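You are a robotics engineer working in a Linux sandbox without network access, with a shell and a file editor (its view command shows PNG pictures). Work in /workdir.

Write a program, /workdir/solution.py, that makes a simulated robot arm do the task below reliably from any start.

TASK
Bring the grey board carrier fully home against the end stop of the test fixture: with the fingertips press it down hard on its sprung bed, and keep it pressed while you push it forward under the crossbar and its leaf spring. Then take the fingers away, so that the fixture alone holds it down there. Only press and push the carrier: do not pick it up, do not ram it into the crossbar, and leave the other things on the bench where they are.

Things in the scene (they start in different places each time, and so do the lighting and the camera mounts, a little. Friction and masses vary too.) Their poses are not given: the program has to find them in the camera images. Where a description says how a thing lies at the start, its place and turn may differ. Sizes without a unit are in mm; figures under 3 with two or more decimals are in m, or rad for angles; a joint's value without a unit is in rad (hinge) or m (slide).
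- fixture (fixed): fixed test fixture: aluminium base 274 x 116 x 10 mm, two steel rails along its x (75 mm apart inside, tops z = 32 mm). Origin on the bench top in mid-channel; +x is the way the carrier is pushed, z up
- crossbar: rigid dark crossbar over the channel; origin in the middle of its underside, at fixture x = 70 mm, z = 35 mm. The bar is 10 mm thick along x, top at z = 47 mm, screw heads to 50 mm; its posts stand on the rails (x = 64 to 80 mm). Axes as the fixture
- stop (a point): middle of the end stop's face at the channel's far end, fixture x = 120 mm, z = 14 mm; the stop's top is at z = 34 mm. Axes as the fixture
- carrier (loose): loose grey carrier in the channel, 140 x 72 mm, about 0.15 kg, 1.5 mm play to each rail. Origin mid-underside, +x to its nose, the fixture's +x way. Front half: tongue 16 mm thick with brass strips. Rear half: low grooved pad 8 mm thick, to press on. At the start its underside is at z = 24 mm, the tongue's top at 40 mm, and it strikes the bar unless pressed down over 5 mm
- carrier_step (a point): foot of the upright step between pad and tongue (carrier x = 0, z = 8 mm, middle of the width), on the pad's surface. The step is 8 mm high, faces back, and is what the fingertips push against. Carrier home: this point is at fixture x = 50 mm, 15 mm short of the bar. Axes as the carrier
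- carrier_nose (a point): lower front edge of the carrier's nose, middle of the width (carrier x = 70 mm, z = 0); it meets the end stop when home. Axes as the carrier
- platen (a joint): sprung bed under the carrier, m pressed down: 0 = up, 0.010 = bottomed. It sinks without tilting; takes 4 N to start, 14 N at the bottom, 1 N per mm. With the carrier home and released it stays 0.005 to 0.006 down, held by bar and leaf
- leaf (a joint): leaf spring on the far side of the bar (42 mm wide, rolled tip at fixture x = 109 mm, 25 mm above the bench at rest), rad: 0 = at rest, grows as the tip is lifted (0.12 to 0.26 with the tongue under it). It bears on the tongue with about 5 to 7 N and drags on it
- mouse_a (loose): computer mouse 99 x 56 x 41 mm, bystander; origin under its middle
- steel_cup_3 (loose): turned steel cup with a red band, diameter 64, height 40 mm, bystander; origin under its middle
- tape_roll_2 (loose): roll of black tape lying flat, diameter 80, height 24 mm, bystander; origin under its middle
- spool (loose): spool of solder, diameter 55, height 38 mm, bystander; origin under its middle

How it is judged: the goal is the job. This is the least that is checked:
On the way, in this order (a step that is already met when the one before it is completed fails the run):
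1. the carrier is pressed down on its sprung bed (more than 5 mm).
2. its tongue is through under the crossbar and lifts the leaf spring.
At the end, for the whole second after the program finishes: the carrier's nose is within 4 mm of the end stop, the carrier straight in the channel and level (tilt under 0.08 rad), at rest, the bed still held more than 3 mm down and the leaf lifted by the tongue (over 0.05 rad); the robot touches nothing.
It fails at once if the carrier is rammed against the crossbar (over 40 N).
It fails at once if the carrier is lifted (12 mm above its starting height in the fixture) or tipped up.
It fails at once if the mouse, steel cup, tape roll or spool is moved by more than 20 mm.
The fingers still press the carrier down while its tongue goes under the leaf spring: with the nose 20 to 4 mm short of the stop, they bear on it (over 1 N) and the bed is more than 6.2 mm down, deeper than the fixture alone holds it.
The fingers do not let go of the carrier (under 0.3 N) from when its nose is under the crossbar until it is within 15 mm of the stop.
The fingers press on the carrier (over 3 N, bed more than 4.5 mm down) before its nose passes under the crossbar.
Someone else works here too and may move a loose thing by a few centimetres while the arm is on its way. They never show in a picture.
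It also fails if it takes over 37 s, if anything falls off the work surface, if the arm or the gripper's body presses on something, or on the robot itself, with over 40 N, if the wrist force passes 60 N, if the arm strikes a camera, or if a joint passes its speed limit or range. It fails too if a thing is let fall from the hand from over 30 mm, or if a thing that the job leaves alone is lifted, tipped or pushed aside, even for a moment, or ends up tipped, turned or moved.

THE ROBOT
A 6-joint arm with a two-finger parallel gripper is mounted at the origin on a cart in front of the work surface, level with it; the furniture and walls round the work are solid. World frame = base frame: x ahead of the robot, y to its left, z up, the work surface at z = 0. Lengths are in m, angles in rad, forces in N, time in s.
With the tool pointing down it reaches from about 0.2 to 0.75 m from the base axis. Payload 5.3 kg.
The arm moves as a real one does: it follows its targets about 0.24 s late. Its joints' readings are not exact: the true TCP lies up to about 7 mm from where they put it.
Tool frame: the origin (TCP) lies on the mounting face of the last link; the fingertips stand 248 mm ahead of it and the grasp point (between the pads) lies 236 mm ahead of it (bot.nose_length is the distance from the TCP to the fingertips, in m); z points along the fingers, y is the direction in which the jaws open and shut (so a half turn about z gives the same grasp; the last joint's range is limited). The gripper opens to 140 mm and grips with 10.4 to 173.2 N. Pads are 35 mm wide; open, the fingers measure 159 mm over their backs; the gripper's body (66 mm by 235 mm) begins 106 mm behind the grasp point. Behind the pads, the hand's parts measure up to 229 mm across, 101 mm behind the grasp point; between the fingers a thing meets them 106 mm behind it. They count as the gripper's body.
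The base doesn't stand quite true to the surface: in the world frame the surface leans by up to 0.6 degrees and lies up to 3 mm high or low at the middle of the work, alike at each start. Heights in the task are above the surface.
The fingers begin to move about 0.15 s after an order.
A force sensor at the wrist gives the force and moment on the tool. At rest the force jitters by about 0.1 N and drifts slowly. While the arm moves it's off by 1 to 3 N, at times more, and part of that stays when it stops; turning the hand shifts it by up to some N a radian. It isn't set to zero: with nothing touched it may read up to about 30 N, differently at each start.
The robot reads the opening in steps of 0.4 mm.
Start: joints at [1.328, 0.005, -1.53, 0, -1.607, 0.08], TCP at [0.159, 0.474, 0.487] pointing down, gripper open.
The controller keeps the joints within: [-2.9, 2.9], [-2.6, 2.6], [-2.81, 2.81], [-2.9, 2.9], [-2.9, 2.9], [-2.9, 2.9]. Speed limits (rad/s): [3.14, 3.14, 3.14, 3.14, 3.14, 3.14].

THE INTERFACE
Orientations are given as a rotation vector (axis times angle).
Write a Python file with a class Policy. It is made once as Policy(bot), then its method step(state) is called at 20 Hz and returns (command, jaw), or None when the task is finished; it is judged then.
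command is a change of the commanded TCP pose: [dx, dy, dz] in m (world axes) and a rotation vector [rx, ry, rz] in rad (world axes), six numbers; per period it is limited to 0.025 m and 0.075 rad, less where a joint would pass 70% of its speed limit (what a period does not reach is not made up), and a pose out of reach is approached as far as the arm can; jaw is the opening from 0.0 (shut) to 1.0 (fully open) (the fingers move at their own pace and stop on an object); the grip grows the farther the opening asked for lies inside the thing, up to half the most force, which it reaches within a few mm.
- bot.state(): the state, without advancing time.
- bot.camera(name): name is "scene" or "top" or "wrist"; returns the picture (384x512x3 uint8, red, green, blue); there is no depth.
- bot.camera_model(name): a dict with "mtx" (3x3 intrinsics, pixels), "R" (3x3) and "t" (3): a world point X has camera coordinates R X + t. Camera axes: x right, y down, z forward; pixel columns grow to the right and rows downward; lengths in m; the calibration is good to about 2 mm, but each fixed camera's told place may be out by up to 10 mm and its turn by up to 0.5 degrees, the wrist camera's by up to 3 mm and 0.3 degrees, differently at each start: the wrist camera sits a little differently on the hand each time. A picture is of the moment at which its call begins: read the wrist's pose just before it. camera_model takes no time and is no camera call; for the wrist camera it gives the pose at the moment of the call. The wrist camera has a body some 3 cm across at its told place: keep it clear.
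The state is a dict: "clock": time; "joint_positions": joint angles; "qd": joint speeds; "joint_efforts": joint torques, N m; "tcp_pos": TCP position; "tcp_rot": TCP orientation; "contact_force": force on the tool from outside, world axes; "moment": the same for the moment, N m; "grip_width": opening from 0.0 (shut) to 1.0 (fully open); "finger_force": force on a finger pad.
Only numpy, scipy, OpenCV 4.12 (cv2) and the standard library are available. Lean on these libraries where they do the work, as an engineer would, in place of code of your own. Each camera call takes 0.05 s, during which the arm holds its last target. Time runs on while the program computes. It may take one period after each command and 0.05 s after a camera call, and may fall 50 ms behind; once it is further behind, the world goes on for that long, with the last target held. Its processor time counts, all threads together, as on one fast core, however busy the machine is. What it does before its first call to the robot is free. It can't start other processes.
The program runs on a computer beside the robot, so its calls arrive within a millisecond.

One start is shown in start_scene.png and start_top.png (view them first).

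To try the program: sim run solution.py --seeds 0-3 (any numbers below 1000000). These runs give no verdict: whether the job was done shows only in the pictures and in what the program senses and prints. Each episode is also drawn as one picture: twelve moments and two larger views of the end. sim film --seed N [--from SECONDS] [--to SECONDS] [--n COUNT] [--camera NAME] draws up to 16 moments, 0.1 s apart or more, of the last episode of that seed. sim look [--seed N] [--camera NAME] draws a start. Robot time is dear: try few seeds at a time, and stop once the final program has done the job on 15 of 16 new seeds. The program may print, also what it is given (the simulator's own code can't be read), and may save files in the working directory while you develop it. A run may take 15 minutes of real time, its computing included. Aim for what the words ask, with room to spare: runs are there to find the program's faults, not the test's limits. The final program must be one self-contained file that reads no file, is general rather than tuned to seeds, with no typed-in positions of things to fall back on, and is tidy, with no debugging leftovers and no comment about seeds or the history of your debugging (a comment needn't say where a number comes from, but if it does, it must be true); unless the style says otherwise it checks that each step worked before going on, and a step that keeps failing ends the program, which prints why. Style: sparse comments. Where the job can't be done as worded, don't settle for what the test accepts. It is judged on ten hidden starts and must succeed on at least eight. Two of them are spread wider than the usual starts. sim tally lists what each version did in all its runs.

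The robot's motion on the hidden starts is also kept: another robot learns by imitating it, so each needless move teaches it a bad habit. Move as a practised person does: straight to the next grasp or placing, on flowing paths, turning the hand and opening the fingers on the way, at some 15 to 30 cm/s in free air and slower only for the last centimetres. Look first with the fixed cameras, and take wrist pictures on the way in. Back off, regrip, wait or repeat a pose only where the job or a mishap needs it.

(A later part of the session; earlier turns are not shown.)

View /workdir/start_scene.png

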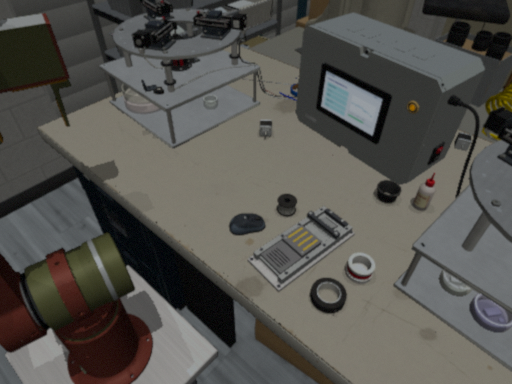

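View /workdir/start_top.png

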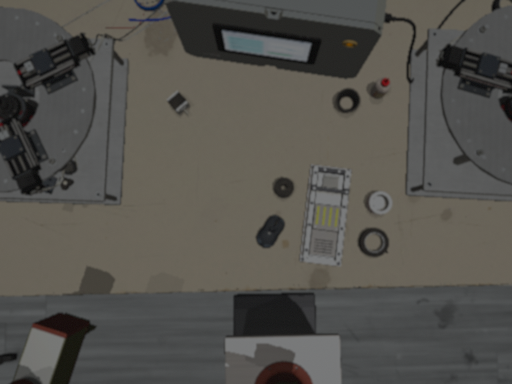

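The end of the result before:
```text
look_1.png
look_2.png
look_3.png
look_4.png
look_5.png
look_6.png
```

```bash
cd /workdir; cat > rect.py <<'E'
import numpy as np, cv2, pickle
def rect(m,im,o,yaw,z,xr,yr,res):
    c,s=np.cos(yaw),np.sin(yaw)
    A=np.array([[c*res,s*res,o[0]+c*xr[0]-s*yr[1]],[s*res,-c*res,o[1]+s*xr[0]+c*yr[1]],[0,0,z]])
    H=m['mtx']@(m['R']@A+np.outer(m['t'],[0,0,1]))
    return cv2.warpPerspective(im,H,(int((xr[1]-xr[0])/res),int((yr[1]-yr[0])/res)),flags=cv2.INTER_CUBIC|cv2.WARP_INVERSE_MAP)
def back(m,uv,z):
    d=m['R'].T@np.linalg.inv(m['mtx'])@[*uv,1];c=-m['R'].T@m['t'];return c+d*(z-c[2])/d[2]
E
python3 -c "
from rect import *
D=pickle.load(open('d/p0.pkl','rb'));m,im=D['top']
a=back(m,(250,257),.01);b=back(m,(289,165),.01);print(a,b,(a+b)/2,np.arctan2(*(b-a)[1::-1]))
o=(a+b)/2;y=np.arctan2(*(b-a)[1::-1])
cv2.imwrite('z.png',np.vstack([rect(*D[n],o,y,.035,(-.2,.2),(-.08,.08),.0004) for n in ('top','scene')])[...,::-1])
"
```

View /workdir/z.png

```text
[0.36875171 0.07624709 0.01      ] [ 0.62366908 -0.03222834  0.01      ] [0.49621039 0.02200938 0.01      ] -0.402320966657
```

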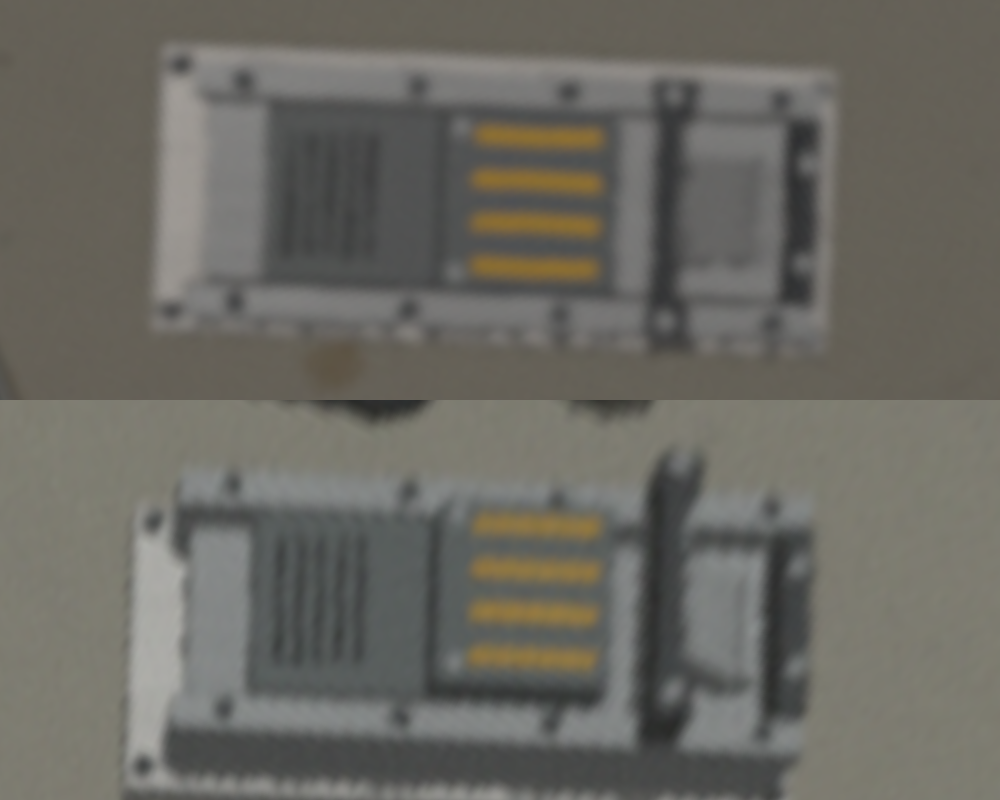

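```bash
cd /workdir; cat > probe1.py <<'E'
import numpy as np, cv2, pickle
np.set_printoptions(precision=4,suppress=True)
from scipy.spatial.transform import Rotation as Rot
class Policy:
    def __init__(s,bot):
        s.bot=bot; s.log=[]; s.pics=[]; s.st=bot.state()
        s.p=s.st['tcp_pos'].copy(); s.r=Rot.from_rotvec(s.st['tcp_rot']); s.g=s.run(); s.ph=''
    def pic(s):
        st=s.bot.state();m=s.bot.camera_model('wrist');s.pics.append((st,m,s.bot.camera('wrist')))
    def go(s,p,r,T,jaw=0,every=0):
        p0,r0=s.p.copy(),s.r;n=int(T/.05)
        for i in range(1,n+1):
            u=i/n;u=u**3*(10-15*u+6*u*u)
            q=p0+(p-p0)*u;rr=Rot.from_rotvec((r*r0.inv()).as_rotvec()*u)*r0
            c=np.r_[q-s.p,(rr*s.r.inv()).as_rotvec()];s.p,s.r=q,rr
            if every and i%every==0: s.pic()
            yield c,jaw
    def d(s,v):
        s.p=s.p+v; return np.r_[v,0,0,0],0
    def run(s):
        yaw=-.44;ex=np.array([np.cos(yaw),np.sin(yaw),0]);ez=np.array([0,0,1.])
        o=np.array([.4962,.022,0])-.003*ex
        R=Rot.from_euler('z',yaw)*Rot.from_euler('x',np.pi)
        t=o+ex*(-.021-.0175-.012)+ez*(.248+.032)
        s.pic()
        s.ph='fly';yield from s.go(t+ez*.12,R,3,0,10)
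        for h in (.12,.06,.02):
            if h<.1: yield from s.go(t+ez*h,R,.7)
            for i in range(10): yield s.d(0*ez)
            s.pic()
        f0=s.st['contact_force'].copy();s.ph='down'
        for i in range(90):
            if s.st['contact_force'][2]-f0[2]>18:break
            yield s.d(-ez*.0005)
        s.ph='hold'
        for i in range(12): yield s.d(0*ez)
        s.pic()
        s.ph='up'
        for i in range(40):
            if s.st['contact_force'][2]-f0[2]<20:break
            yield s.d(ez*.0001)
        s.ph='push'
        for i in range(130):
            if (s.st['contact_force']-f0)@ex<-25 or s.st['contact_force'][2]-f0[2]>35:break
            if i%15==0:s.pic()
            yield s.d(ex*(.001 if i<62 else .0005))
        s.ph='hold'
        for i in range(10): yield s.d(0*ez)
        s.pic();s.ph='rel'
        for i in range(10): yield s.d(-ex*.0002)
        yield from s.go(s.p+ez*.05,R,1.5)
        for i in range(10): yield s.d(0*ez)
        s.pic()
        pickle.dump((s.log,s.pics),open('d/p1.pkl','wb'))
    def step(s,st):
        s.st=st;s.log.append((s.ph,st,s.p.copy()))
        return next(s.g,None)
E
sim run probe1.py --seeds 0; python3 -c "
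import pickle,cv2,numpy as np
L,P=pickle.load(open('d/p1.pkl','rb'));print(len(P))
im=[p[2] for p in P[3:]];im+=[im[0]*0]*(-len(im)%4)
cv2.imwrite('m.png',np.vstack([np.hstack(im[i:i+4]) for i in range(0,len(im),4)])[...,::-1])
yaw=-.44;Q=np.array([[np.cos(yaw),np.sin(yaw),0],[-np.sin(yaw),np.cos(yaw),0],[0,0,1]]);o=np.array([.4935,.0233,.248])
np.set_printoptions(precision=1,suppress=True)
f0=[l for l in L if l[0]=='down'][0][1]['contact_force']
for i,(ph,st,p) in enumerate(L):
  if i%2==0:print(ph,round(st['clock'],2),Q@(p-o)*1e3,Q@(st['tcp_pos']-o)*1e3,Q@(st['contact_force']-f0))
"
```

View /workdir/m.png

```text
seed 0: ran (17.1 s)
  peaks (forces smoothed over 0.04 s; joint_speed as a share of its limit): {'wrist_N': 40.14, 'joint_speed': 0.24}
seed 0 drawn, picture: /workdir/pics/film_2_0.png
1 run
14
 0.0 [-495.1  265.3  238. ] [-495.1  265.3  238. ] [-1.5  0.9 -0.1]
fly 0.15 [-494.9  265.2  238. ] [-495.1  265.3  238. ] [-1.6  0.9 -0.2]
fly 0.25 [-493.9  264.5  237.8] [-495.1  265.3  238. ] [-1.5  0.6 -0.2]
fly 0.35 [-491.3  263.   237.3] [-495.1  265.3  238. ] [-1.5  1.1 -0.1]
fly 0.45 [-486.5  260.2  236.4] [-494.6  265.1  238.4] [-1.8  1.3 -0. ]
fly 0.6 [-479.3  255.8  235. ] [-489.9  262.3  238.5] [-2.1  0.7 -0.1]
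fly 0.7 [-469.3  249.9  233.1] [-485.4  259.3  237.3] [-2.8  0.4  0.1]
fly 0.8 [-456.5  242.3  230.6] [-478.8  255.5  235.7] [-2.9  1.3 -0.5]
fly 0.9 [-440.9  232.9  227.6] [-469.3  250.1  233.8] [-2.5  0.5 -0.3]
fly 1.0 [-422.6  222.   224. ] [-457.1  243.   231.5] [-2.   1.6 -0.9]
fly 1.15 [-401.8  209.6  220. ] [-434.5  229.7  227.2] [-0.3  1.  -0.2]
fly 1.25 [-378.8  195.9  215.5] [-419.7  221.   224.4] [-2.5  1.3  0. ]
fly 1.35 [-354.   181.   210.7] [-402.   210.7  221.1] [-3.1  2.2 -2. ]
fly 1.45 [-327.7  165.4  205.6] [-381.   198.5  217.1] [-1.2 -0.2 -0.1]
fly 1.55 [-300.5  149.1  200.4] [-357.5  184.9  212.6] [-2.1  2.1  0.3]
fly 1.7 [-272.8  132.6  195. ] [-320.3  162.9  205.4] [ 0.2  0.4 -0.6]
fly 1.8 [-245.1  116.1  189.7] [-298.6  149.8  201.2] [-2.5  1.4 -0.5]
fly 1.9 [-217.9   99.8  184.4] [-275.2  135.9  196.6] [-0.2  1.   0. ]
fly 2.0 [-191.6   84.2  179.3] [-250.1  121.1  191.7] [-0.3  0.6  0.3]
fly 2.1 [-166.8   69.4  174.5] [-224.3  105.8  186.9] [-0.6  0.6  0.8]
fly 2.25 [-143.8   55.7  170.1] [-188.1   82.7  182.4] [1.6 0.1 1.1]
fly 2.35 [-123.    43.2  166. ] [-168.5   70.1  179. ] [-0.1  0.7 -0.3]
fly 2.45 [-104.7   32.3  162.5] [-149.5   57.7  174. ] [-0.7  1.3 -0.3]
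fly 2.55 [-89.1  23.  159.5] [-131.3   45.5  168. ] [-0.3 -0.4 -0.8]
fly 2.65 [-76.3  15.3 157. ] [-113.9   34.6  164.1] [ 0.8 -0.  -0.1]
fly 2.8 [-66.3   9.4 155.1] [-91.9  21.  159.8] [ 1.8 -0.1 -1.7]
fly 2.9 [-59.    5.1 153.7] [-81.1  14.7 157.9] [ 1.  -0.8  0.1]
fly 3.0 [-54.3   2.2 152.7] [-71.5  10.2 156.5] [ 0.5 -2.   0.3]
fly 3.1 [-51.7   0.7 152.2] [-63.7   6.6 155.1] [0.6 0.8 0.2]
fly 3.2 [-50.7   0.1 152. ] [-58.1   3.9 153.8] [ 0.3 -0.9 -0.2]
fly 3.35 [-50.5  -0.  152. ] [-53.3   1.6 152.8] [ 0.3 -0.9  0.1]
fly 3.45 [-50.5  -0.  152. ] [-51.9   0.9 152.5] [-0.1 -0.3 -0. ]
fly 3.55 [-50.5  -0.  152. ] [-51.2   0.5 152.4] [ 0.1 -0.3 -0.2]
fly 3.65 [-50.5  -0.  152. ] [-50.9   0.3 152.4] [-0.3 -0.2 -0.3]
fly 3.75 [-50.5  -0.  152. ] [-50.7   0.3 152.4] [-0.1 -0.1 -0.6]
fly 3.85 [-50.5  -0.  152. ] [-50.7   0.2 152.4] [-0.2 -0.2 -0.3]
fly 4.0 [-50.5  -0.  150.3] [-50.6   0.1 152.4] [-0.7 -0.2 -0.4]
fly 4.1 [-50.5  -0.  141.6] [-50.2   0.2 152.4] [-0.2 -0.6 -0.1]
fly 4.2 [-50.5  -0.  126.3] [-49.1   1.  151.3] [1.2 0.1 2.6]
fly 4.3 [-50.5  -0.  109.5] [-49.    1.1 143. ] [ 0.6 -0.3  1.5]
fly 4.4 [-50.5  -0.   97.1] [-49.3   0.8 129.5] [-1.1 -0.2  0.2]
fly 4.5 [-50.5  -0.   92.2] [-49.7   0.5 115.3] [ 0.1 -0.1 -1.4]
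fly 4.6 [-50.5  -0.   92. ] [-50.    0.3 104.5] [ 0.2  0.4 -1.2]
fly 4.7 [-50.5  -0.   92. ] [-50.2   0.1  98.3] [-0.1 -0.7 -0.5]
fly 4.8 [-50.5  -0.   92. ] [-50.3   0.1  95.3] [-0.1 -0.3 -0.8]
fly 4.9 [-50.5  -0.   92. ] [-50.3   0.1  93.9] [ 0.2 -0.2 -0.3]
fly 5.0 [-50.5  -0.   92. ] [-50.4   0.   93.2] [-0.  -0.2 -0.2]
fly 5.15 [-50.5  -0.   91.8] [-50.4   0.   92.8] [-0.3 -0.4 -0.4]
fly 5.25 [-50.5  -0.   88.6] [-50.4   0.   92.6] [ 0.  -0.9  0.1]
fly 5.35 [-50.5  -0.   80.4] [-50.4   0.   91.3] [0.  0.1 1. ]
fly 5.45 [-50.5  -0.   69.1] [-50.4   0.1  87.3] [-0.2 -0.4  0.9]
fly 5.55 [-50.5  -0.   58.9] [-50.3   0.1  80.2] [-0.4  0.5  1.4]
fly 5.65 [-50.5  -0.   53.1] [-50.2  -0.2  71.3] [-0.6 -0.4  0.3]
fly 5.75 [-50.5  -0.   52. ] [-50.3  -0.3  63.1] [ 0.4 -0.6 -0.4]
fly 5.85 [-50.5  -0.   52. ] [-50.3  -0.3  57.8] [ 0.2 -0.3 -0.9]
fly 5.95 [-50.5  -0.   52. ] [-50.3  -0.3  55. ] [ 0.6 -0.1 -0.2]
fly 6.05 [-50.5  -0.   52. ] [-50.3  -0.2  53.7] [-0.1 -0.2 -0.1]
fly 6.15 [-50.5  -0.   52. ] [-50.3  -0.2  53.1] [ 0.1 -0.1 -0.3]
fly 6.25 [-50.5  -0.   52. ] [-50.3  -0.2  52.8] [-0.1 -0.2 -0.2]
down 6.4 [-50.5  -0.   51. ] [-50.3  -0.2  52.6] [ 0.  -0.2 -0.3]
down 6.5 [-50.5  -0.   50. ] [-50.3  -0.3  52.2] [-0.2 -0.1 -0.1]
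down 6.6 [-50.5  -0.   49. ] [-50.3  -0.3  51.5] [ 0.  -0.4 -0.1]
down 6.7 [-50.5  -0.   48. ] [-50.3  -0.3  50.6] [0.3 0.1 0.1]
down 6.8 [-50.5  -0.   47. ] [-50.3  -0.3  49.7] [-0.2 -0.3 -0.1]
down 6.9 [-50.5  -0.   46. ] [-50.3  -0.3  48.7] [-0.3 -0.4  0.5]
down 7.0 [-50.5  -0.   45. ] [-50.3  -0.3  47.7] [-0.3  0.  -0. ]
down 7.1 [-50.5  -0.   44. ] [-50.3  -0.3  46.8] [-0.2  0.1  0.1]
down 7.2 [-50.5  -0.   43. ] [-50.3  -0.3  45.8] [-0.2  0.  -0.1]
down 7.3 [-50.5  -0.   42. ] [-50.3  -0.3  44.8] [ 0.1 -0.2 -0.3]
down 7.4 [-50.5  -0.   41. ] [-50.3  -0.3  43.8] [ 0.  -0.2  0.2]
down 7.5 [-50.5  -0.   40. ] [-50.3  -0.3  42.8] [ 0.2 -0.2  0. ]
down 7.6 [-50.5  -0.   39. ] [-50.3  -0.3  41.8] [ 0.1 -0.  -0.2]
down 7.7 [-50.5  -0.   38. ] [-50.3  -0.3  40.8] [-0.   0.  -0.2]
down 7.8 [-50.5  -0.   37. ] [-50.3  -0.3  39.8] [ 0.1  0.4 -0.2]
down 7.9 [-50.5  -0.   36. ] [-50.3  -0.3  38.8] [-0.1  0.2  0. ]
down 8.0 [-50.5  -0.   35. ] [-50.3  -0.3  37.8] [-0.2 -0.3 -0. ]
down 8.1 [-50.5  -0.   34. ] [-50.3  -0.3  36.8] [0.1 0.3 0.2]
down 8.2 [-50.5  -0.   33. ] [-50.3  -0.3  35.8] [-0.1 -0.2 -0. ]
down 8.3 [-50.5  -0.   32. ] [-50.3  -0.3  34.8] [ 0.3 -0.2 -0.1]
down 8.4 [-50.5  -0.   31. ] [-50.3  -0.3  33.8] [ 0.  -0.5  0.2]
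down 8.5 [-50.5  -0.   30. ] [-50.3  -0.3  32.8] [ 0.1  0.  -0.1]
down 8.6 [-50.5  -0.   29. ] [-50.3  -0.3  31.8] [-0.1 -0.5  1.5]
down 8.7 [-50.5  -0.   28. ] [-50.3  -0.3  30.9] [-0.6 -0.7  2.6]
down 8.8 [-50.5  -0.   27. ] [-50.3  -0.3  30. ] [-0.3 -1.1  3.4]
down 8.9 [-50.5  -0.   26. ] [-50.3  -0.2  29. ] [-0.1 -2.1  4.3]
down 9.0 [-50.5  -0.   25. ] [-50.3  -0.2  28. ] [-0.1 -2.5  5.7]
down 9.1 [-50.5  -0.   24. ] [-50.3  -0.2  27.1] [-0.6 -2.5  6.3]
down 9.2 [-50.5  -0.   23. ] [-50.3  -0.2  26.1] [-0.4 -2.8  7.2]
down 9.3 [-50.5  -0.   22. ] [-50.3  -0.2  25.2] [-0.7 -2.9  8.2]
down 9.4 [-50.5  -0.   21. ] [-50.3  -0.2  24.3] [-1.  -3.   9.3]
down 9.5 [-50.5  -0.   20. ] [-50.3  -0.2  23.4] [-1.4 -3.3  9.8]
down 9.6 [-50.5  -0.   19. ] [-50.3  -0.2  22.5] [-1.  -3.4 11.4]
down 9.7 [-50.5  -0.   18. ] [-50.3  -0.2  21.6] [-3.  -4.4 19.1]
hold 9.8 [-50.5  -0.   18. ] [-50.3  -0.1  21.5] [-6.  -5.6 26.5]
hold 9.9 [-50.5  -0.   18. ] [-50.2  -0.1  21.5] [-6.5 -5.8 29.7]
hold 10.0 [-50.5  -0.   18. ] [-50.2  -0.1  21.5] [-8.5 -7.2 32.3]
hold 10.1 [-50.5  -0.   18. ] [-50.2  -0.1  21.5] [-8.8 -7.5 32.5]
hold 10.2 [-50.5  -0.   18. ] [-50.2  -0.1  21.5] [-8.7 -7.5 32.5]
hold 10.3 [-50.5  -0.   18. ] [-50.2  -0.1  21.5] [-8.7 -7.4 32.5]
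up 10.45 [-50.5  -0.   18.2] [-50.2  -0.1  21.5] [-8.8 -7.3 32.3]
up 10.55 [-50.5  -0.   18.4] [-50.2  -0.1  21.5] [-8.7 -7.2 32.5]
up 10.65 [-50.5  -0.   18.6] [-50.2  -0.1  21.5] [-8.8 -7.2 32.5]
up 10.75 [-50.5  -0.   18.8] [-50.2  -0.1  21.5] [-9.1 -7.3 32.4]
up 10.85 [-50.5  -0.   19. ] [-50.2  -0.1  21.5] [-8.8 -7.3 32.3]
up 10.95 [-50.5  -0.   19.2] [-50.2  -0.1  21.5] [-8.8 -7.3 32.5]
up 11.05 [-50.5  -0.   19.4] [-50.2  -0.1  21.5] [-8.8 -7.3 32.4]
up 11.15 [-50.5  -0.   19.6] [-50.2  -0.1  21.5] [-8.8 -7.3 32.2]
up 11.25 [-50.5  -0.   19.8] [-50.2  -0.1  21.5] [-8.7 -7.4 32.4]
up 11.35 [-50.5  -0.   20. ] [-50.2  -0.1  21.5] [-8.8 -7.3 32.3]
up 11.45 [-50.5  -0.   20.2] [-50.2  -0.1  21.5] [-9.  -7.3 32.5]
up 11.55 [-50.5  -0.   20.4] [-50.2  -0.1  21.5] [-8.7 -7.  32.6]
up 11.65 [-50.5  -0.   20.6] [-50.2  -0.1  21.5] [-8.9 -7.2 32.5]
up 11.75 [-50.5  -0.   20.8] [-50.2  -0.1  21.5] [-8.7 -7.5 32.5]
up 11.85 [-50.5  -0.   21. ] [-50.2  -0.1  21.5] [-8.9 -7.4 32.5]
up 11.95 [-50.5  -0.   21.2] [-50.2  -0.1  21.5] [-8.7 -7.4 32.2]
up 12.05 [-50.5  -0.   21.4] [-50.2  -0.1  21.5] [-9.  -7.4 32.4]
up 12.15 [-50.5  -0.   21.6] [-50.2  -0.1  21.5] [-8.8 -7.3 32.5]
up 12.25 [-50.5  -0.   21.8] [-50.2  -0.1  21.5] [-8.7 -7.2 32.4]
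up 12.35 [-50.5  -0.   22. ] [-50.2  -0.1  21.5] [-8.6 -7.3 32.3]
push 12.5 [-48.5  -0.   22. ] [-50.2  -0.1  21.5] [-8.6 -7.3 32.6]
push 12.6 [-46.5  -0.   22. ] [-50.2  -0.1  21.5] [-8.5 -7.2 32.5]
push 12.7 [-44.5  -0.   22. ] [-50.    0.   21.5] [-9.7 -6.5 35.7]
hold 12.8 [-44.5  -0.   22. ] [-49.1   0.7  21.5] [-9.9 -5.  34. ]
hold 12.9 [-44.5  -0.   22. ] [-48.3   1.2  21.5] [-8.5 -8.4 34.6]
hold 13.0 [-44.5  -0.   22. ] [-47.9   1.3  21.5] [-10.1  -8.6  36.2]
hold 13.1 [-44.5  -0.   22. ] [-47.6   1.3  21.5] [-11.1  -8.5  36.7]
hold 13.2 [-44.5  -0.   22. ] [-47.5   1.4  21.4] [-11.4  -8.6  37.4]
rel 13.35 [-44.9  -0.   22. ] [-47.4   1.4  21.5] [-11.6  -8.9  37.5]
rel 13.45 [-45.3  -0.   22. ] [-47.4   1.4  21.4] [-11.8  -8.9  37.5]
rel 13.55 [-45.7  -0.   22. ] [-47.4   1.4  21.5] [-11.6  -8.9  37.3]
rel 13.65 [-46.1  -0.   22. ] [-47.4   1.4  21.5] [-11.7  -8.7  37.3]
rel 13.75 [-46.5  -0.   22. ] [-47.4   1.4  21.5] [-11.8  -9.   37.4]
rel 13.85 [-46.5  -0.   22.1] [-47.4   1.4  21.5] [-11.6  -8.9  37.3]
rel 13.95 [-46.5  -0.   23. ] [-47.4   1.4  21.4] [-11.8  -8.8  37.4]
rel 14.05 [-46.5  -0.   24.9] [-47.4   1.4  21.5] [-11.9  -8.9  37.3]
rel 14.15 [-46.5  -0.   28.1] [-47.5   1.4  21.5] [-6.9 -5.4 33.6]
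rel 14.25 [-46.5  -0.   32.5] [-47.4   1.4  21.6] [-0.5 -2.1 18.5]
rel 14.35 [-46.5  -0.   37.9] [-47.3   1.5  22.6] [3.6 0.5 9.6]
rel 14.45 [-46.5  -0.   43.9] [-47.3   1.5  25.9] [2.4 1.1 6.6]
rel 14.55 [-46.5  -0.   50.1] [-47.7   1.2  29.9] [1.7 0.7 2.4]
rel 14.65 [-46.5  -0.   56.1] [-48.2   0.9  35.7] [-0.6 -0.9 -0.7]
rel 14.75 [-46.5  -0.   61.5] [-47.9   1.1  43.8] [ 0.  -0.6 -0. ]
rel 14.85 [-46.5  -0.   65.9] [-47.4   1.1  51.8] [-0.4 -0.3 -0.4]
rel 14.95 [-46.5  -0.   69.1] [-47.    0.8  58.5] [-0.2 -0.6 -0.1]
rel 15.05 [-46.5  -0.   71. ] [-46.7   0.5  63.7] [-0.1 -0.8  0.7]
rel 15.15 [-46.5  -0.   71.9] [-46.6   0.2  67.4] [-0.8 -0.2 -0. ]
rel 15.25 [-46.5  -0.   72. ] [-46.5   0.1  69.9] [0.  0.1 0.1]
rel 15.35 [-46.5  -0.   72. ] [-46.5  -0.   71.2] [ 0.2 -0.5 -0.2]
rel 15.45 [-46.5  -0.   72. ] [-46.5  -0.   71.9] [ 0.1  0.1 -0.1]
rel 15.55 [-46.5  -0.   72. ] [-46.5  -0.   72.1] [ 0.1 -0.6 -0.5]
rel 15.65 [-46.5  -0.   72. ] [-46.5  -0.   72.3] [ 0.4 -0.4 -0.4]
rel 15.75 [-46.5  -0.   72. ] [-46.5  -0.   72.4] [ 0.3 -0.3 -0.5]
```

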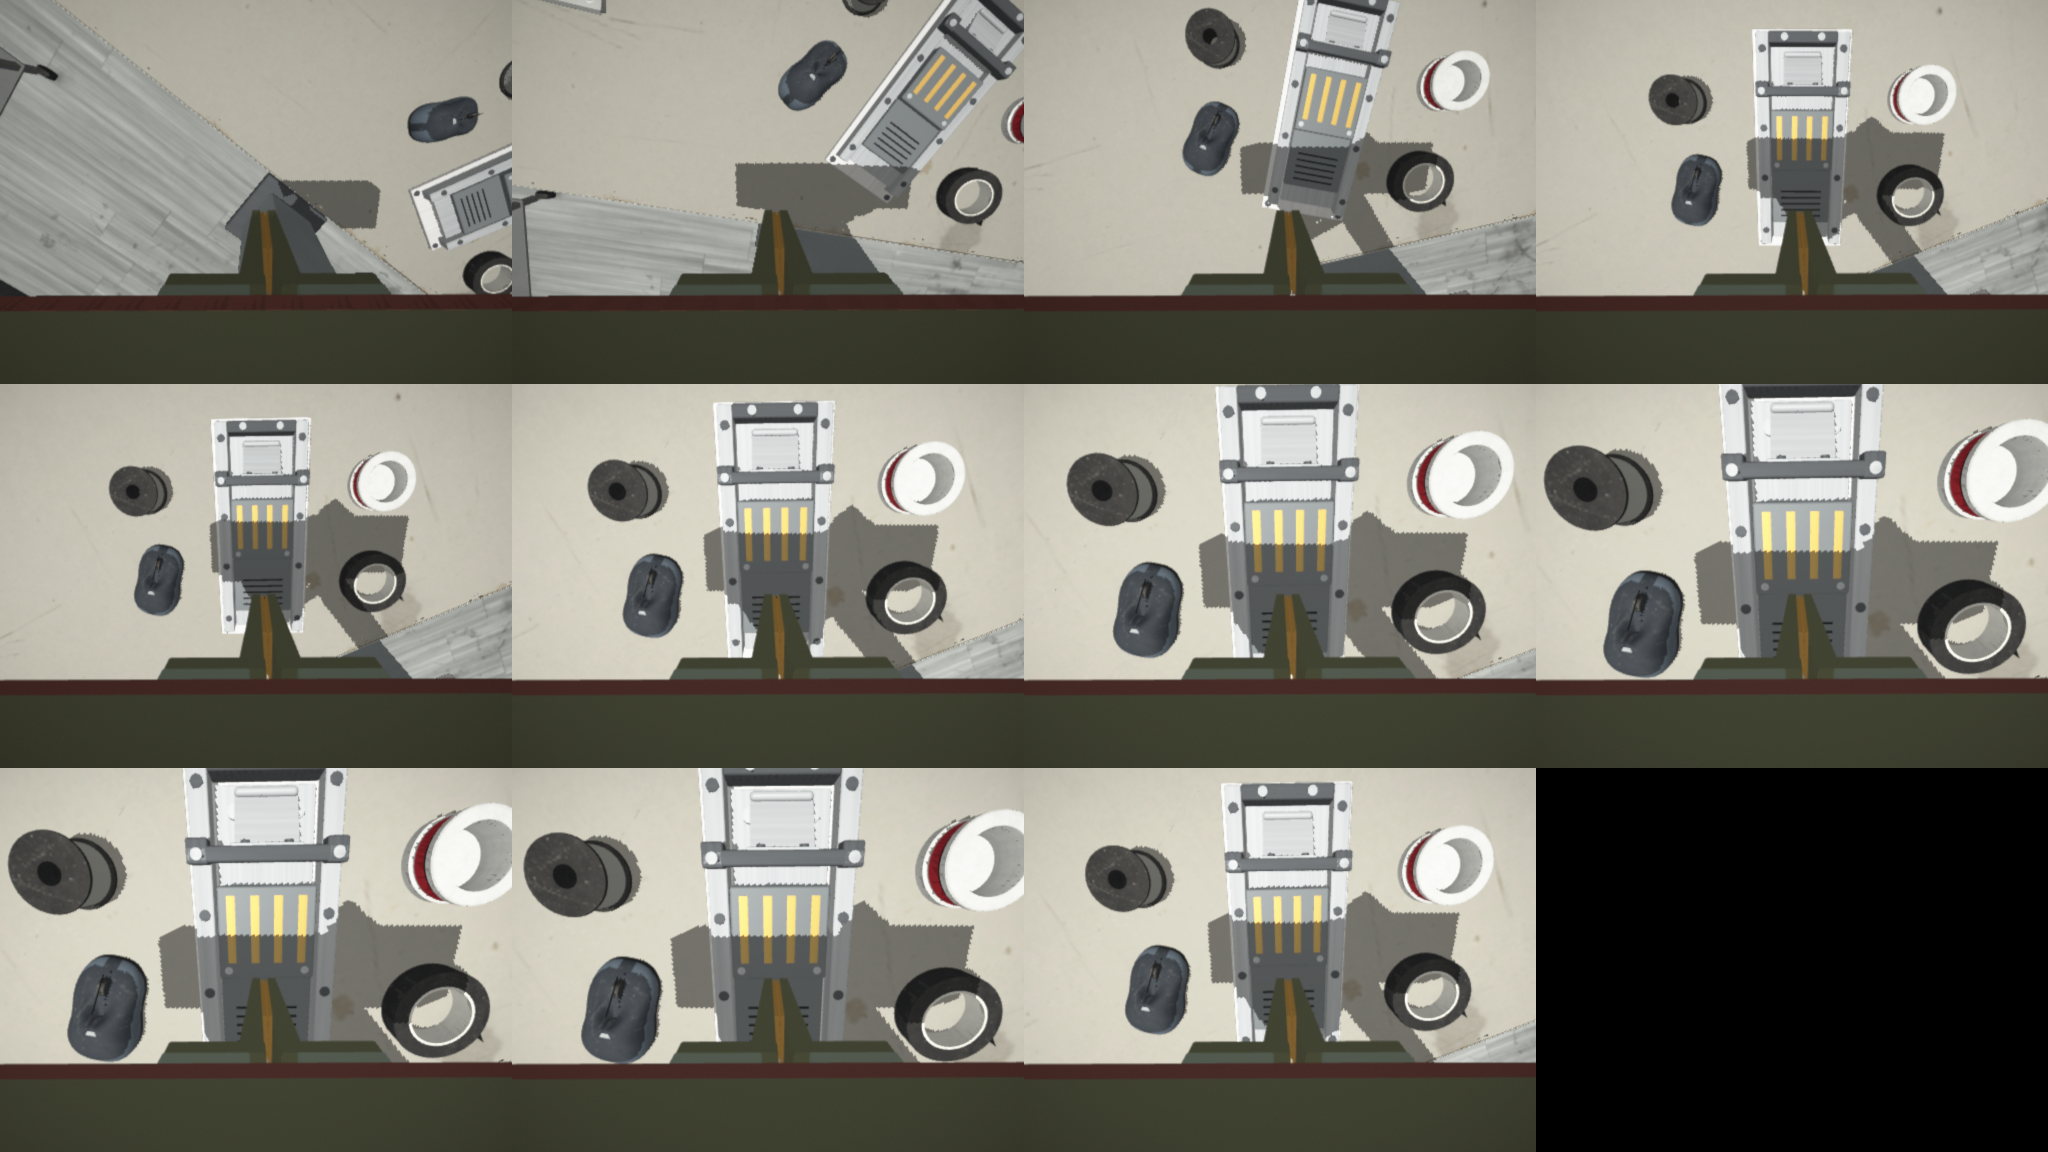

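```bash
cd /workdir; python3 -c "
from rect import *
L,P=pickle.load(open('d/p1.pkl','rb'))
o=np.array([.4935,.0233])
cv2.imwrite('z.png',np.vstack([rect(P[i][1],P[i][2],o,-.44,.033,(-.15,.15),(-.065,.065),.0002) for i in (7,8)])[...,::-1])
cv2.imwrite('m.png',cv2.resize(P[9][2][0:300,160:360,::-1],None,fx=4,fy=4,interpolation=cv2.INTER_CUBIC))
"
```

View /workdir/z.png

View /workdir/m.png

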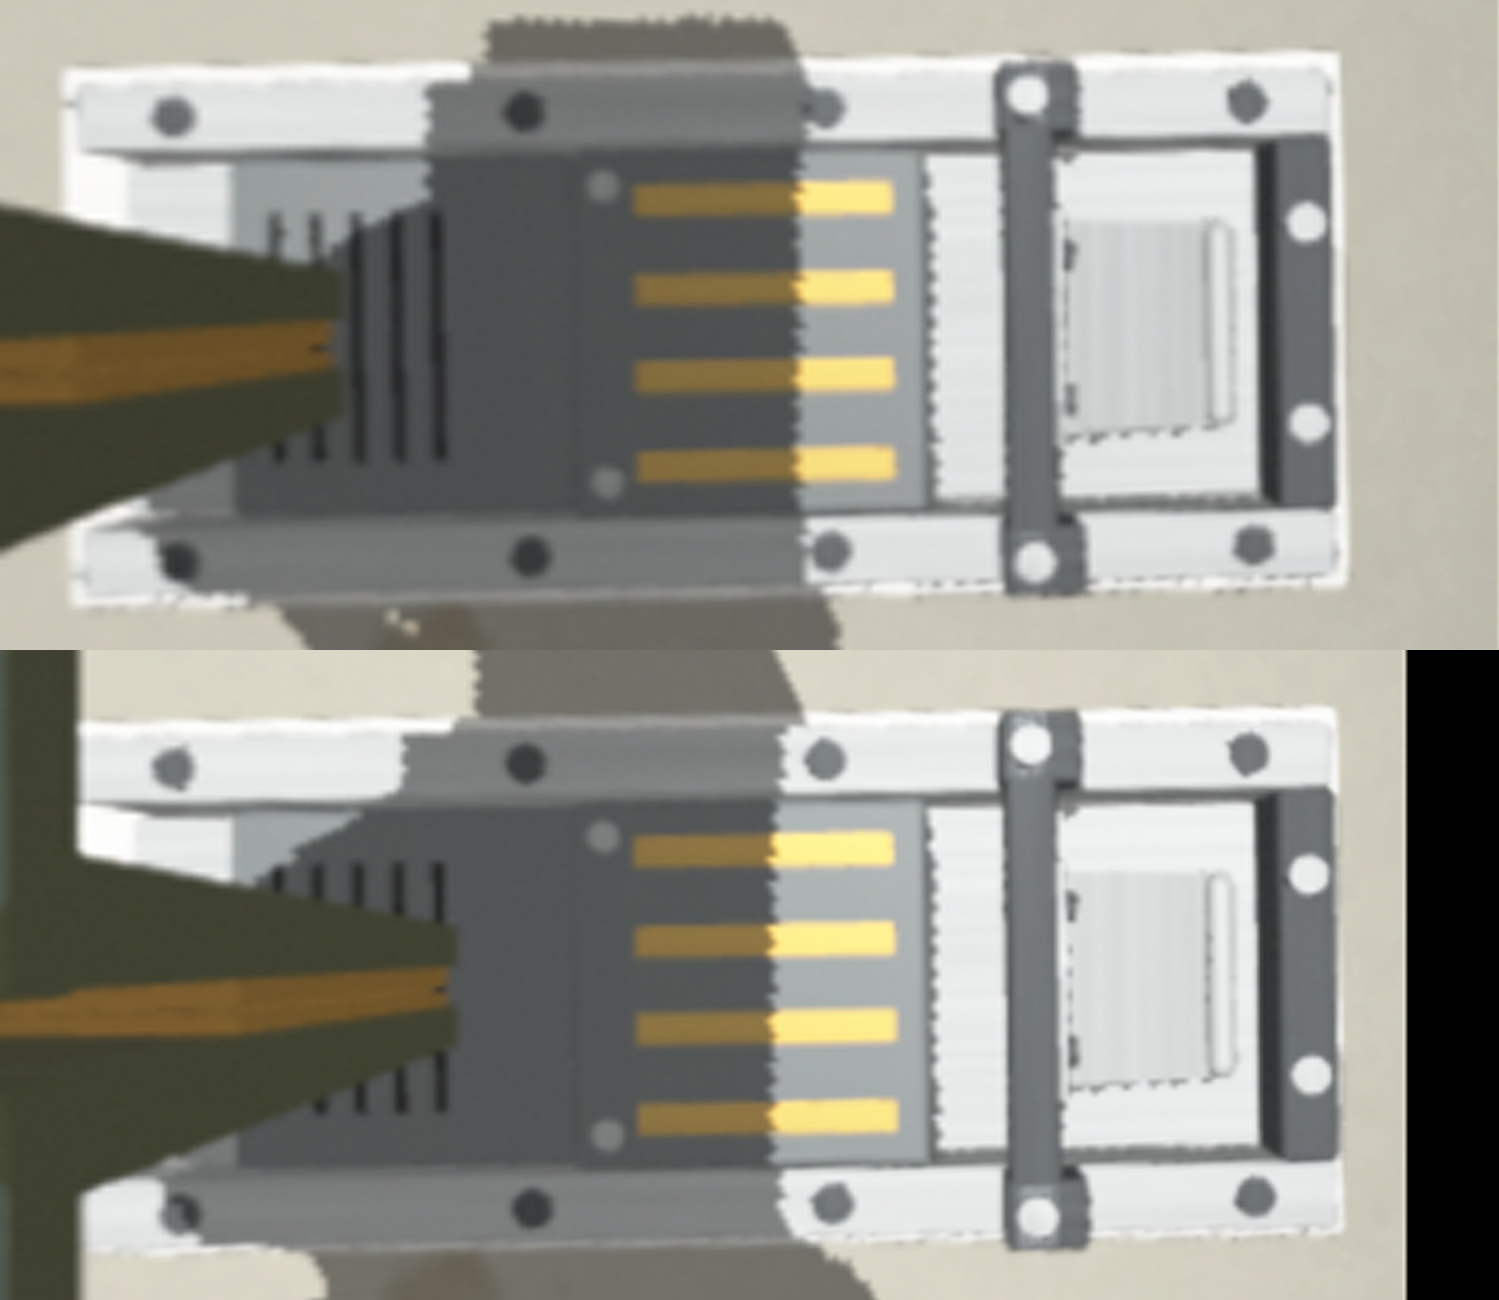

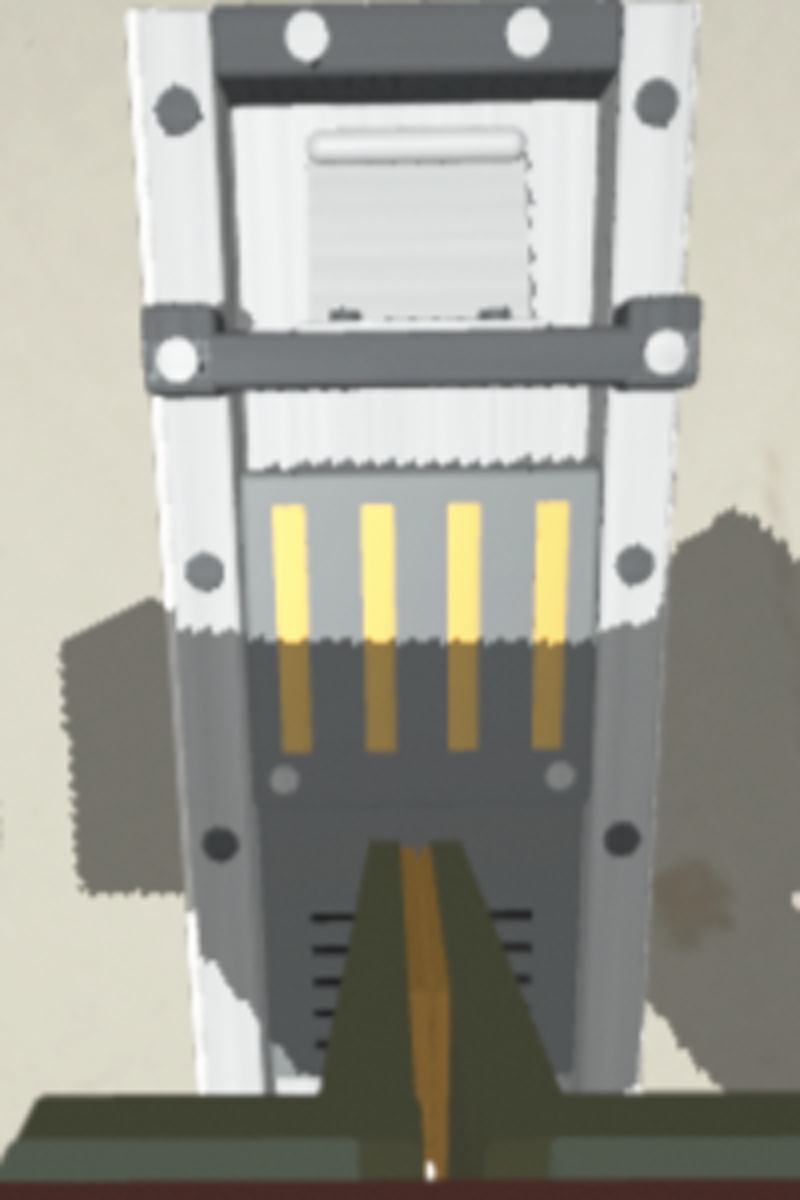

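```bash
cd /workdir; cat > vis.py <<'E'
"""Press the board carrier down on its bed and push it home under the crossbar."""
import cv2
import numpy as np
from scipy.ndimage import gaussian_filter1d, map_coordinates
from scipy.optimize import least_squares
from scipy.spatial.transform import Rotation

cv2.setNumThreads(1)
MM = 1e-3
UP = np.array([0.0, 0.0, 1.0])

# Fixture frame.
PAD_Z, TONGUE_Z, BAR_UNDER_Z, BAR_TOP_Z = 32 * MM, 40 * MM, 35 * MM, 47 * MM
BAR_X, BAR_HALF, STOP_MID_X, HOME_X = 70 * MM, 5 * MM, 126 * MM, 50 * MM
# Screw heads on rails, bar and stop: x, y, z, and shade (-1 dark, +1 bright).
SCREWS = np.array([(x * MM, side * y * MM, z * MM, shade) for side in (-1, 1) for x, y, z, shade in (
    (-100, 44.5, 33, -1), (-30, 44.5, 33, -1), (30, 44.5, 33, -1), (115, 44.5, 33, -1),
    (70, 44.5, 50, 1), (126, 20, 35, 1))])

# Carrier frame, whose x is measured from the step.
NOSE_X = 70 * MM
STRIP_X = np.array([12, 62]) * MM
STRIP_Y = np.array([-25.5, -8.5, 8.5, 25.5]) * MM
STRIP_HALF = 3 * MM


class Frame:
    def __init__(self, origin, yaw, pitch=0.0, roll=0.0):
        self.origin, self.yaw = np.asarray(origin, float), yaw
        self.axes = Rotation.from_euler("ZYX", [yaw, pitch, roll]).as_matrix()

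    def world(self, points):
        return np.asarray(points) @ self.axes.T + self.origin

    def local(self, points):
        return (points - self.origin) @ self.axes


class Picture:
    def __init__(self, model, rgb):
        self.K, self.R, self.t = (np.asarray(model[k]) for k in ("mtx", "R", "t"))
        self.eye = -self.R.T @ self.t
        red, green, blue = cv2.split(rgb.astype(np.float32) + 8)
        # Logarithms make contrasts the same in light and in shadow.
        self.light = cv2.log((red + green + blue) / 3)
        self.yellow = cv2.log((red + green) / (2 * blue))

    def project(self, points):
        p = (points @ self.R.T + self.t) @ self.K.T
        return p[..., :2] / p[..., 2:]

    def plan(self, channel, frame, low, high, z, cell):
        """The plane at height z in the frame, seen from above: columns along x, rows along y."""
        to_world = np.column_stack([frame.axes[:, :2] * cell, frame.world([*low, z])])
        warp = self.K @ (self.R @ to_world + np.outer(self.t, UP))
        size = np.rint(np.subtract(high, low) / cell).astype(int) + 1
        return cv2.warpPerspective(channel, warp, size, flags=cv2.INTER_LINEAR | cv2.WARP_INVERSE_MAP,
                                   borderMode=cv2.BORDER_REPLICATE)


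def slide_to_height(points, eye, z):
    """Where the lines of sight through the points cross height z."""
    return eye + (points - eye) * ((z - eye[2]) / (points[:, 2:] - eye[2]))


def match(image, template):
    """Normalised correlation, indexed by the template's centre."""
    margin = len(template) // 2
    return np.pad(cv2.matchTemplate(image, template, cv2.TM_CCOEFF_NORMED), margin)


def peak(score):
    """Height and sub-cell (column, row) of a map's highest inner cell."""
    _, best, _, (col, row) = cv2.minMaxLoc(score[1:-1, 1:-1])
    lines = score[row + 1, col:col + 3], score[row:row + 3, col + 1]
    shift = [np.clip((c - a) / max(2 * (2 * b - a - c), 1e-6), -1, 1) for a, b, c in lines]
    return best, np.add([col + 1, row + 1], shift)


def strip_template(yaw, cell):
    grid = np.mgrid[-20:21, -20:21] * cell
    x = np.cos(yaw) * grid[1] + np.sin(yaw) * grid[0]
    y = np.cos(yaw) * grid[0] - np.sin(yaw) * grid[1]
    inside = np.minimum(np.ptp(STRIP_X) / 2 - abs(x), STRIP_HALF - abs(y[..., None] - STRIP_Y).min(-1))
    return np.clip(0.5 + inside / (3 * cell), 0, 1).astype(np.float32)


def survey(picture):
    """Rough fixture frame and step x from a fixed camera, or None."""
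    cell, base = 2 * MM, Frame([0, 0, 0], 0)

    def best_strips(low, high, yaws):
        plan = picture.plan(picture.yellow, base, low, high, TONGUE_Z, cell)
        found = [(*peak(match(plan, strip_template(yaw, cell))), yaw) for yaw in yaws]
        score, at, yaw = max(found, key=lambda f: f[0])
        return score, low + at * cell, yaw

    _, centre, yaw = best_strips(np.array([0.15, -0.55]), np.array([0.85, 0.55]), np.radians(np.arange(-90, 90, 10)))
    score, centre, yaw = best_strips(centre - 0.06, centre + 0.06, yaw + np.radians(np.arange(-8, 8.1, 0.5)))
    if score < 0.6:
        return None

    # The strips look alike from both ends: forward is where the dark bar and stop lie.
    options = []
    for heading in (yaw, yaw - np.copysign(np.pi, yaw)):
        strips = Frame([*centre, 0], heading)
        line = picture.plan(picture.light, strips, (0, -0.025), (0.24, 0.025), TONGUE_Z, MM).mean(0)
        line = gaussian_filter1d(line, 2)
        bar = np.arange(32, 160)
        stop = bar + round((STOP_MID_X - BAR_X) / MM)
        dark = np.minimum(*(np.minimum(line[i - 11], line[i + 11]) - line[i] for i in (bar, stop)))
        options.append((dark.max(), bar[dark.argmax()] * MM, strips))
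    contrast, to_bar, strips = max(options, key=lambda o: o[0])
    if contrast < 0.08:
        return None
    return Frame(strips.world([to_bar - BAR_X, 0, 0]), strips.yaw), BAR_X - to_bar - STRIP_X.mean()


def fit_fixture(picture, guess):
    """Fixture frame from the screw heads in a wrist picture, or None."""
    low, high, reach, slack = np.array([-0.17, -0.11]), np.array([0.19, 0.11]), 40, 4
    plan = picture.plan(picture.light, guess, low, high, PAD_Z, MM)
    disc = np.clip(0.5 + (3.9 - np.hypot(*np.mgrid[-5:6, -5:6])) / 1.5, 0, 1).astype(np.float32)
    spread = cv2.blur(plan * plan, (11, 11)) - cv2.blur(plan, (11, 11)) ** 2
    spots = match(plan, disc) * (spread > 0.05 ** 2)
    maps = {shade: shade * spots for shade in (-1, 1)}
    blobs = {shade: cv2.blur(cv2.dilate(np.maximum(m - 0.4, 0), np.ones((5, 5))), (3, 3)) for shade, m in maps.items()}
    expected = (slide_to_height(SCREWS[:, :3], guess.local(picture.eye), PAD_Z)[:, :2] - low) / MM
    if not np.all((expected > reach + slack + 8) & (expected < np.array(plan.shape[::-1]) - reach - slack - 8)):
        return None

    def window(image, at, half):
        return image[at[1] - half:at[1] + half + 1, at[0] - half:at[0] + half + 1]

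    trials = []
    for turn in (0, -2, 2, -4, 4):
        spin = cv2.getRotationMatrix2D(expected.mean(0), turn, 1)
        cells = np.rint(expected @ spin[:, :2].T + spin[:, 2]).astype(int)
        votes = sum(window(blobs[shade], at, reach) for at, shade in zip(cells, SCREWS[:, 3]))
        _, score, _, shift = cv2.minMaxLoc(votes)
        trials.append((score, cells + shift - reach))
    points, seen = [], []
    for at, screw in zip(max(trials, key=lambda t: t[0])[1], SCREWS):
        score, offset = peak(window(maps[screw[3]], at, slack))
        if score > 0.78:
            points.append(screw[:3])
            seen.append([*(low + (at - slack + offset) * MM), PAD_Z])
    if len(points) < 5:
        return None
    pixels = picture.project(guess.world(seen))

    def misfit(p):
        off = picture.project(Frame(p[:3], *p[3:]).world(points)) - pixels
        return np.r_[off.ravel(), p[4:] * 20]

    fit = least_squares(misfit, [*guess.origin, guess.yaw, 0, 0], loss="soft_l1", f_scale=0.3, x_scale="jac",
                        ftol=1e-4, max_nfev=15)
    good = np.hypot(*fit.fun[:-2].reshape(-1, 2).T) < 0.8
    picture.dbg = (np.array(points), pixels, fit.fun)
    if good.sum() < 5 or np.ptp(np.array(points)[good, :2], axis=0).min() < 0.06 or abs(fit.x[2]) > 0.02:
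        return None
    return Frame(fit.x[:3], *fit.x[3:])


def find_step(picture, fixture, depth):
    """Fixture x of the carrier's step, from the two outer brass strips, or None."""
    cell = 0.25 * MM
    x = np.arange(-0.12, 0.125, cell)
    lines = STRIP_Y[[0, -1], None] + np.array([0, -7, 7]) * MM
    points = np.stack(np.broadcast_arrays(x, lines[..., None], TONGUE_Z - depth), -1)
    pixels = picture.project(fixture.world(points))
    yellow = map_coordinates(picture.yellow, [pixels[..., 1], pixels[..., 0]], order=1, cval=np.nan)
    contrast = yellow[:, 0] - yellow[:, 1:].mean(1)
    brass = np.nan_to_num(np.clip(contrast / 0.2 - 1, -1, 1)).mean(0)
    eye = fixture.local(picture.eye)
    over, under = (slide_to_height(points[0, 0], eye, z)[:, 0] - BAR_X for z in (BAR_TOP_Z, BAR_UNDER_Z))
    brass[np.minimum(abs(over), abs(under)) < BAR_HALF + 2 * MM] = 0
    length = round(np.ptp(STRIP_X) / cell)
    rim = -np.ones(length // 10)
    score = np.correlate(brass, np.r_[rim, np.ones(length), rim]) / length
    if score.max() < 0.5:
        return None
    rear = x[len(rim):][:len(score)][score > score.max() - 0.01].mean() - cell / 2
    return rear - STRIP_X[0]
E
cat > t1.py <<'E'
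from vis import *
import pickle,time
np.set_printoptions(precision=2,suppress=True,linewidth=200)
D=pickle.load(open('d/p0.pkl','rb'));L,P=pickle.load(open('d/p1.pkl','rb'))
for n in ('scene','top'):
    t=time.time();f,s=survey(Picture(*D[n]));print(n,f.origin*1e3,np.degrees(f.yaw),s*1e3,time.time()-t)
obs=[]
for st,m,im in P:
    t=time.time();p=Picture(m,im);g=fit_fixture(p,f)
    if g is None: print(None);continue
    s=find_step(p,g,0)
    print(round(st['clock'],2),g.origin*1e3,np.degrees(Rotation.from_matrix(g.axes).as_euler('ZYX')),s and round(s*1e3,2),len(p.dbg[0]),np.abs(p.dbg[2][:-2]).max().round(2),round(time.time()-t,3));obs.append((p,g))
E
python3 t1.py
```

```text
scene [484.51  26.53   0.  ] -25.499999999999996 -12.999999999999991 0.06486725807189941
top [491.21  24.06   0.  ] -25.499999999999996 -17.999999999999996 0.060370445251464844
None
None
None
None
2.15 [479.35  24.84  -2.02] [-24.25   0.43  -0.31] -18.25 9 0.28 0.011
2.7 [479.07  27.45  -0.99] [-24.32   0.62  -0.1 ] -18.75 9 0.13 0.01
3.25 [479.26  28.31  -0.5 ] [-24.34   0.51  -0.13] -18.75 12 0.17 0.009
3.85 [479.4   28.42  -0.94] [-24.35   0.45  -0.  ] -18.87 11 0.22 0.009
5.05 [479.51  27.88  -0.17] [-24.35   0.52  -0.13] -18.75 11 0.18 0.009
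6.25 [479.73  27.59  -0.15] [-24.39   0.51  -0.14] -18.87 10 0.27 0.009
10.3 [479.75  27.46  -0.1 ] [-24.39   0.65   0.04] -17.12 8 0.23 0.01
12.35 [479.77  27.38  -0.13] [-24.39   0.6   -0.09] -17.12 8 0.22 0.01
13.2 [479.75  27.32  -0.01] [-24.41   0.63  -0.17] -14.75 7 0.17 0.01
15.75 [479.58  27.74  -0.1 ] [-24.37   0.53  -0.21] -18.0 10 0.22 0.01
```

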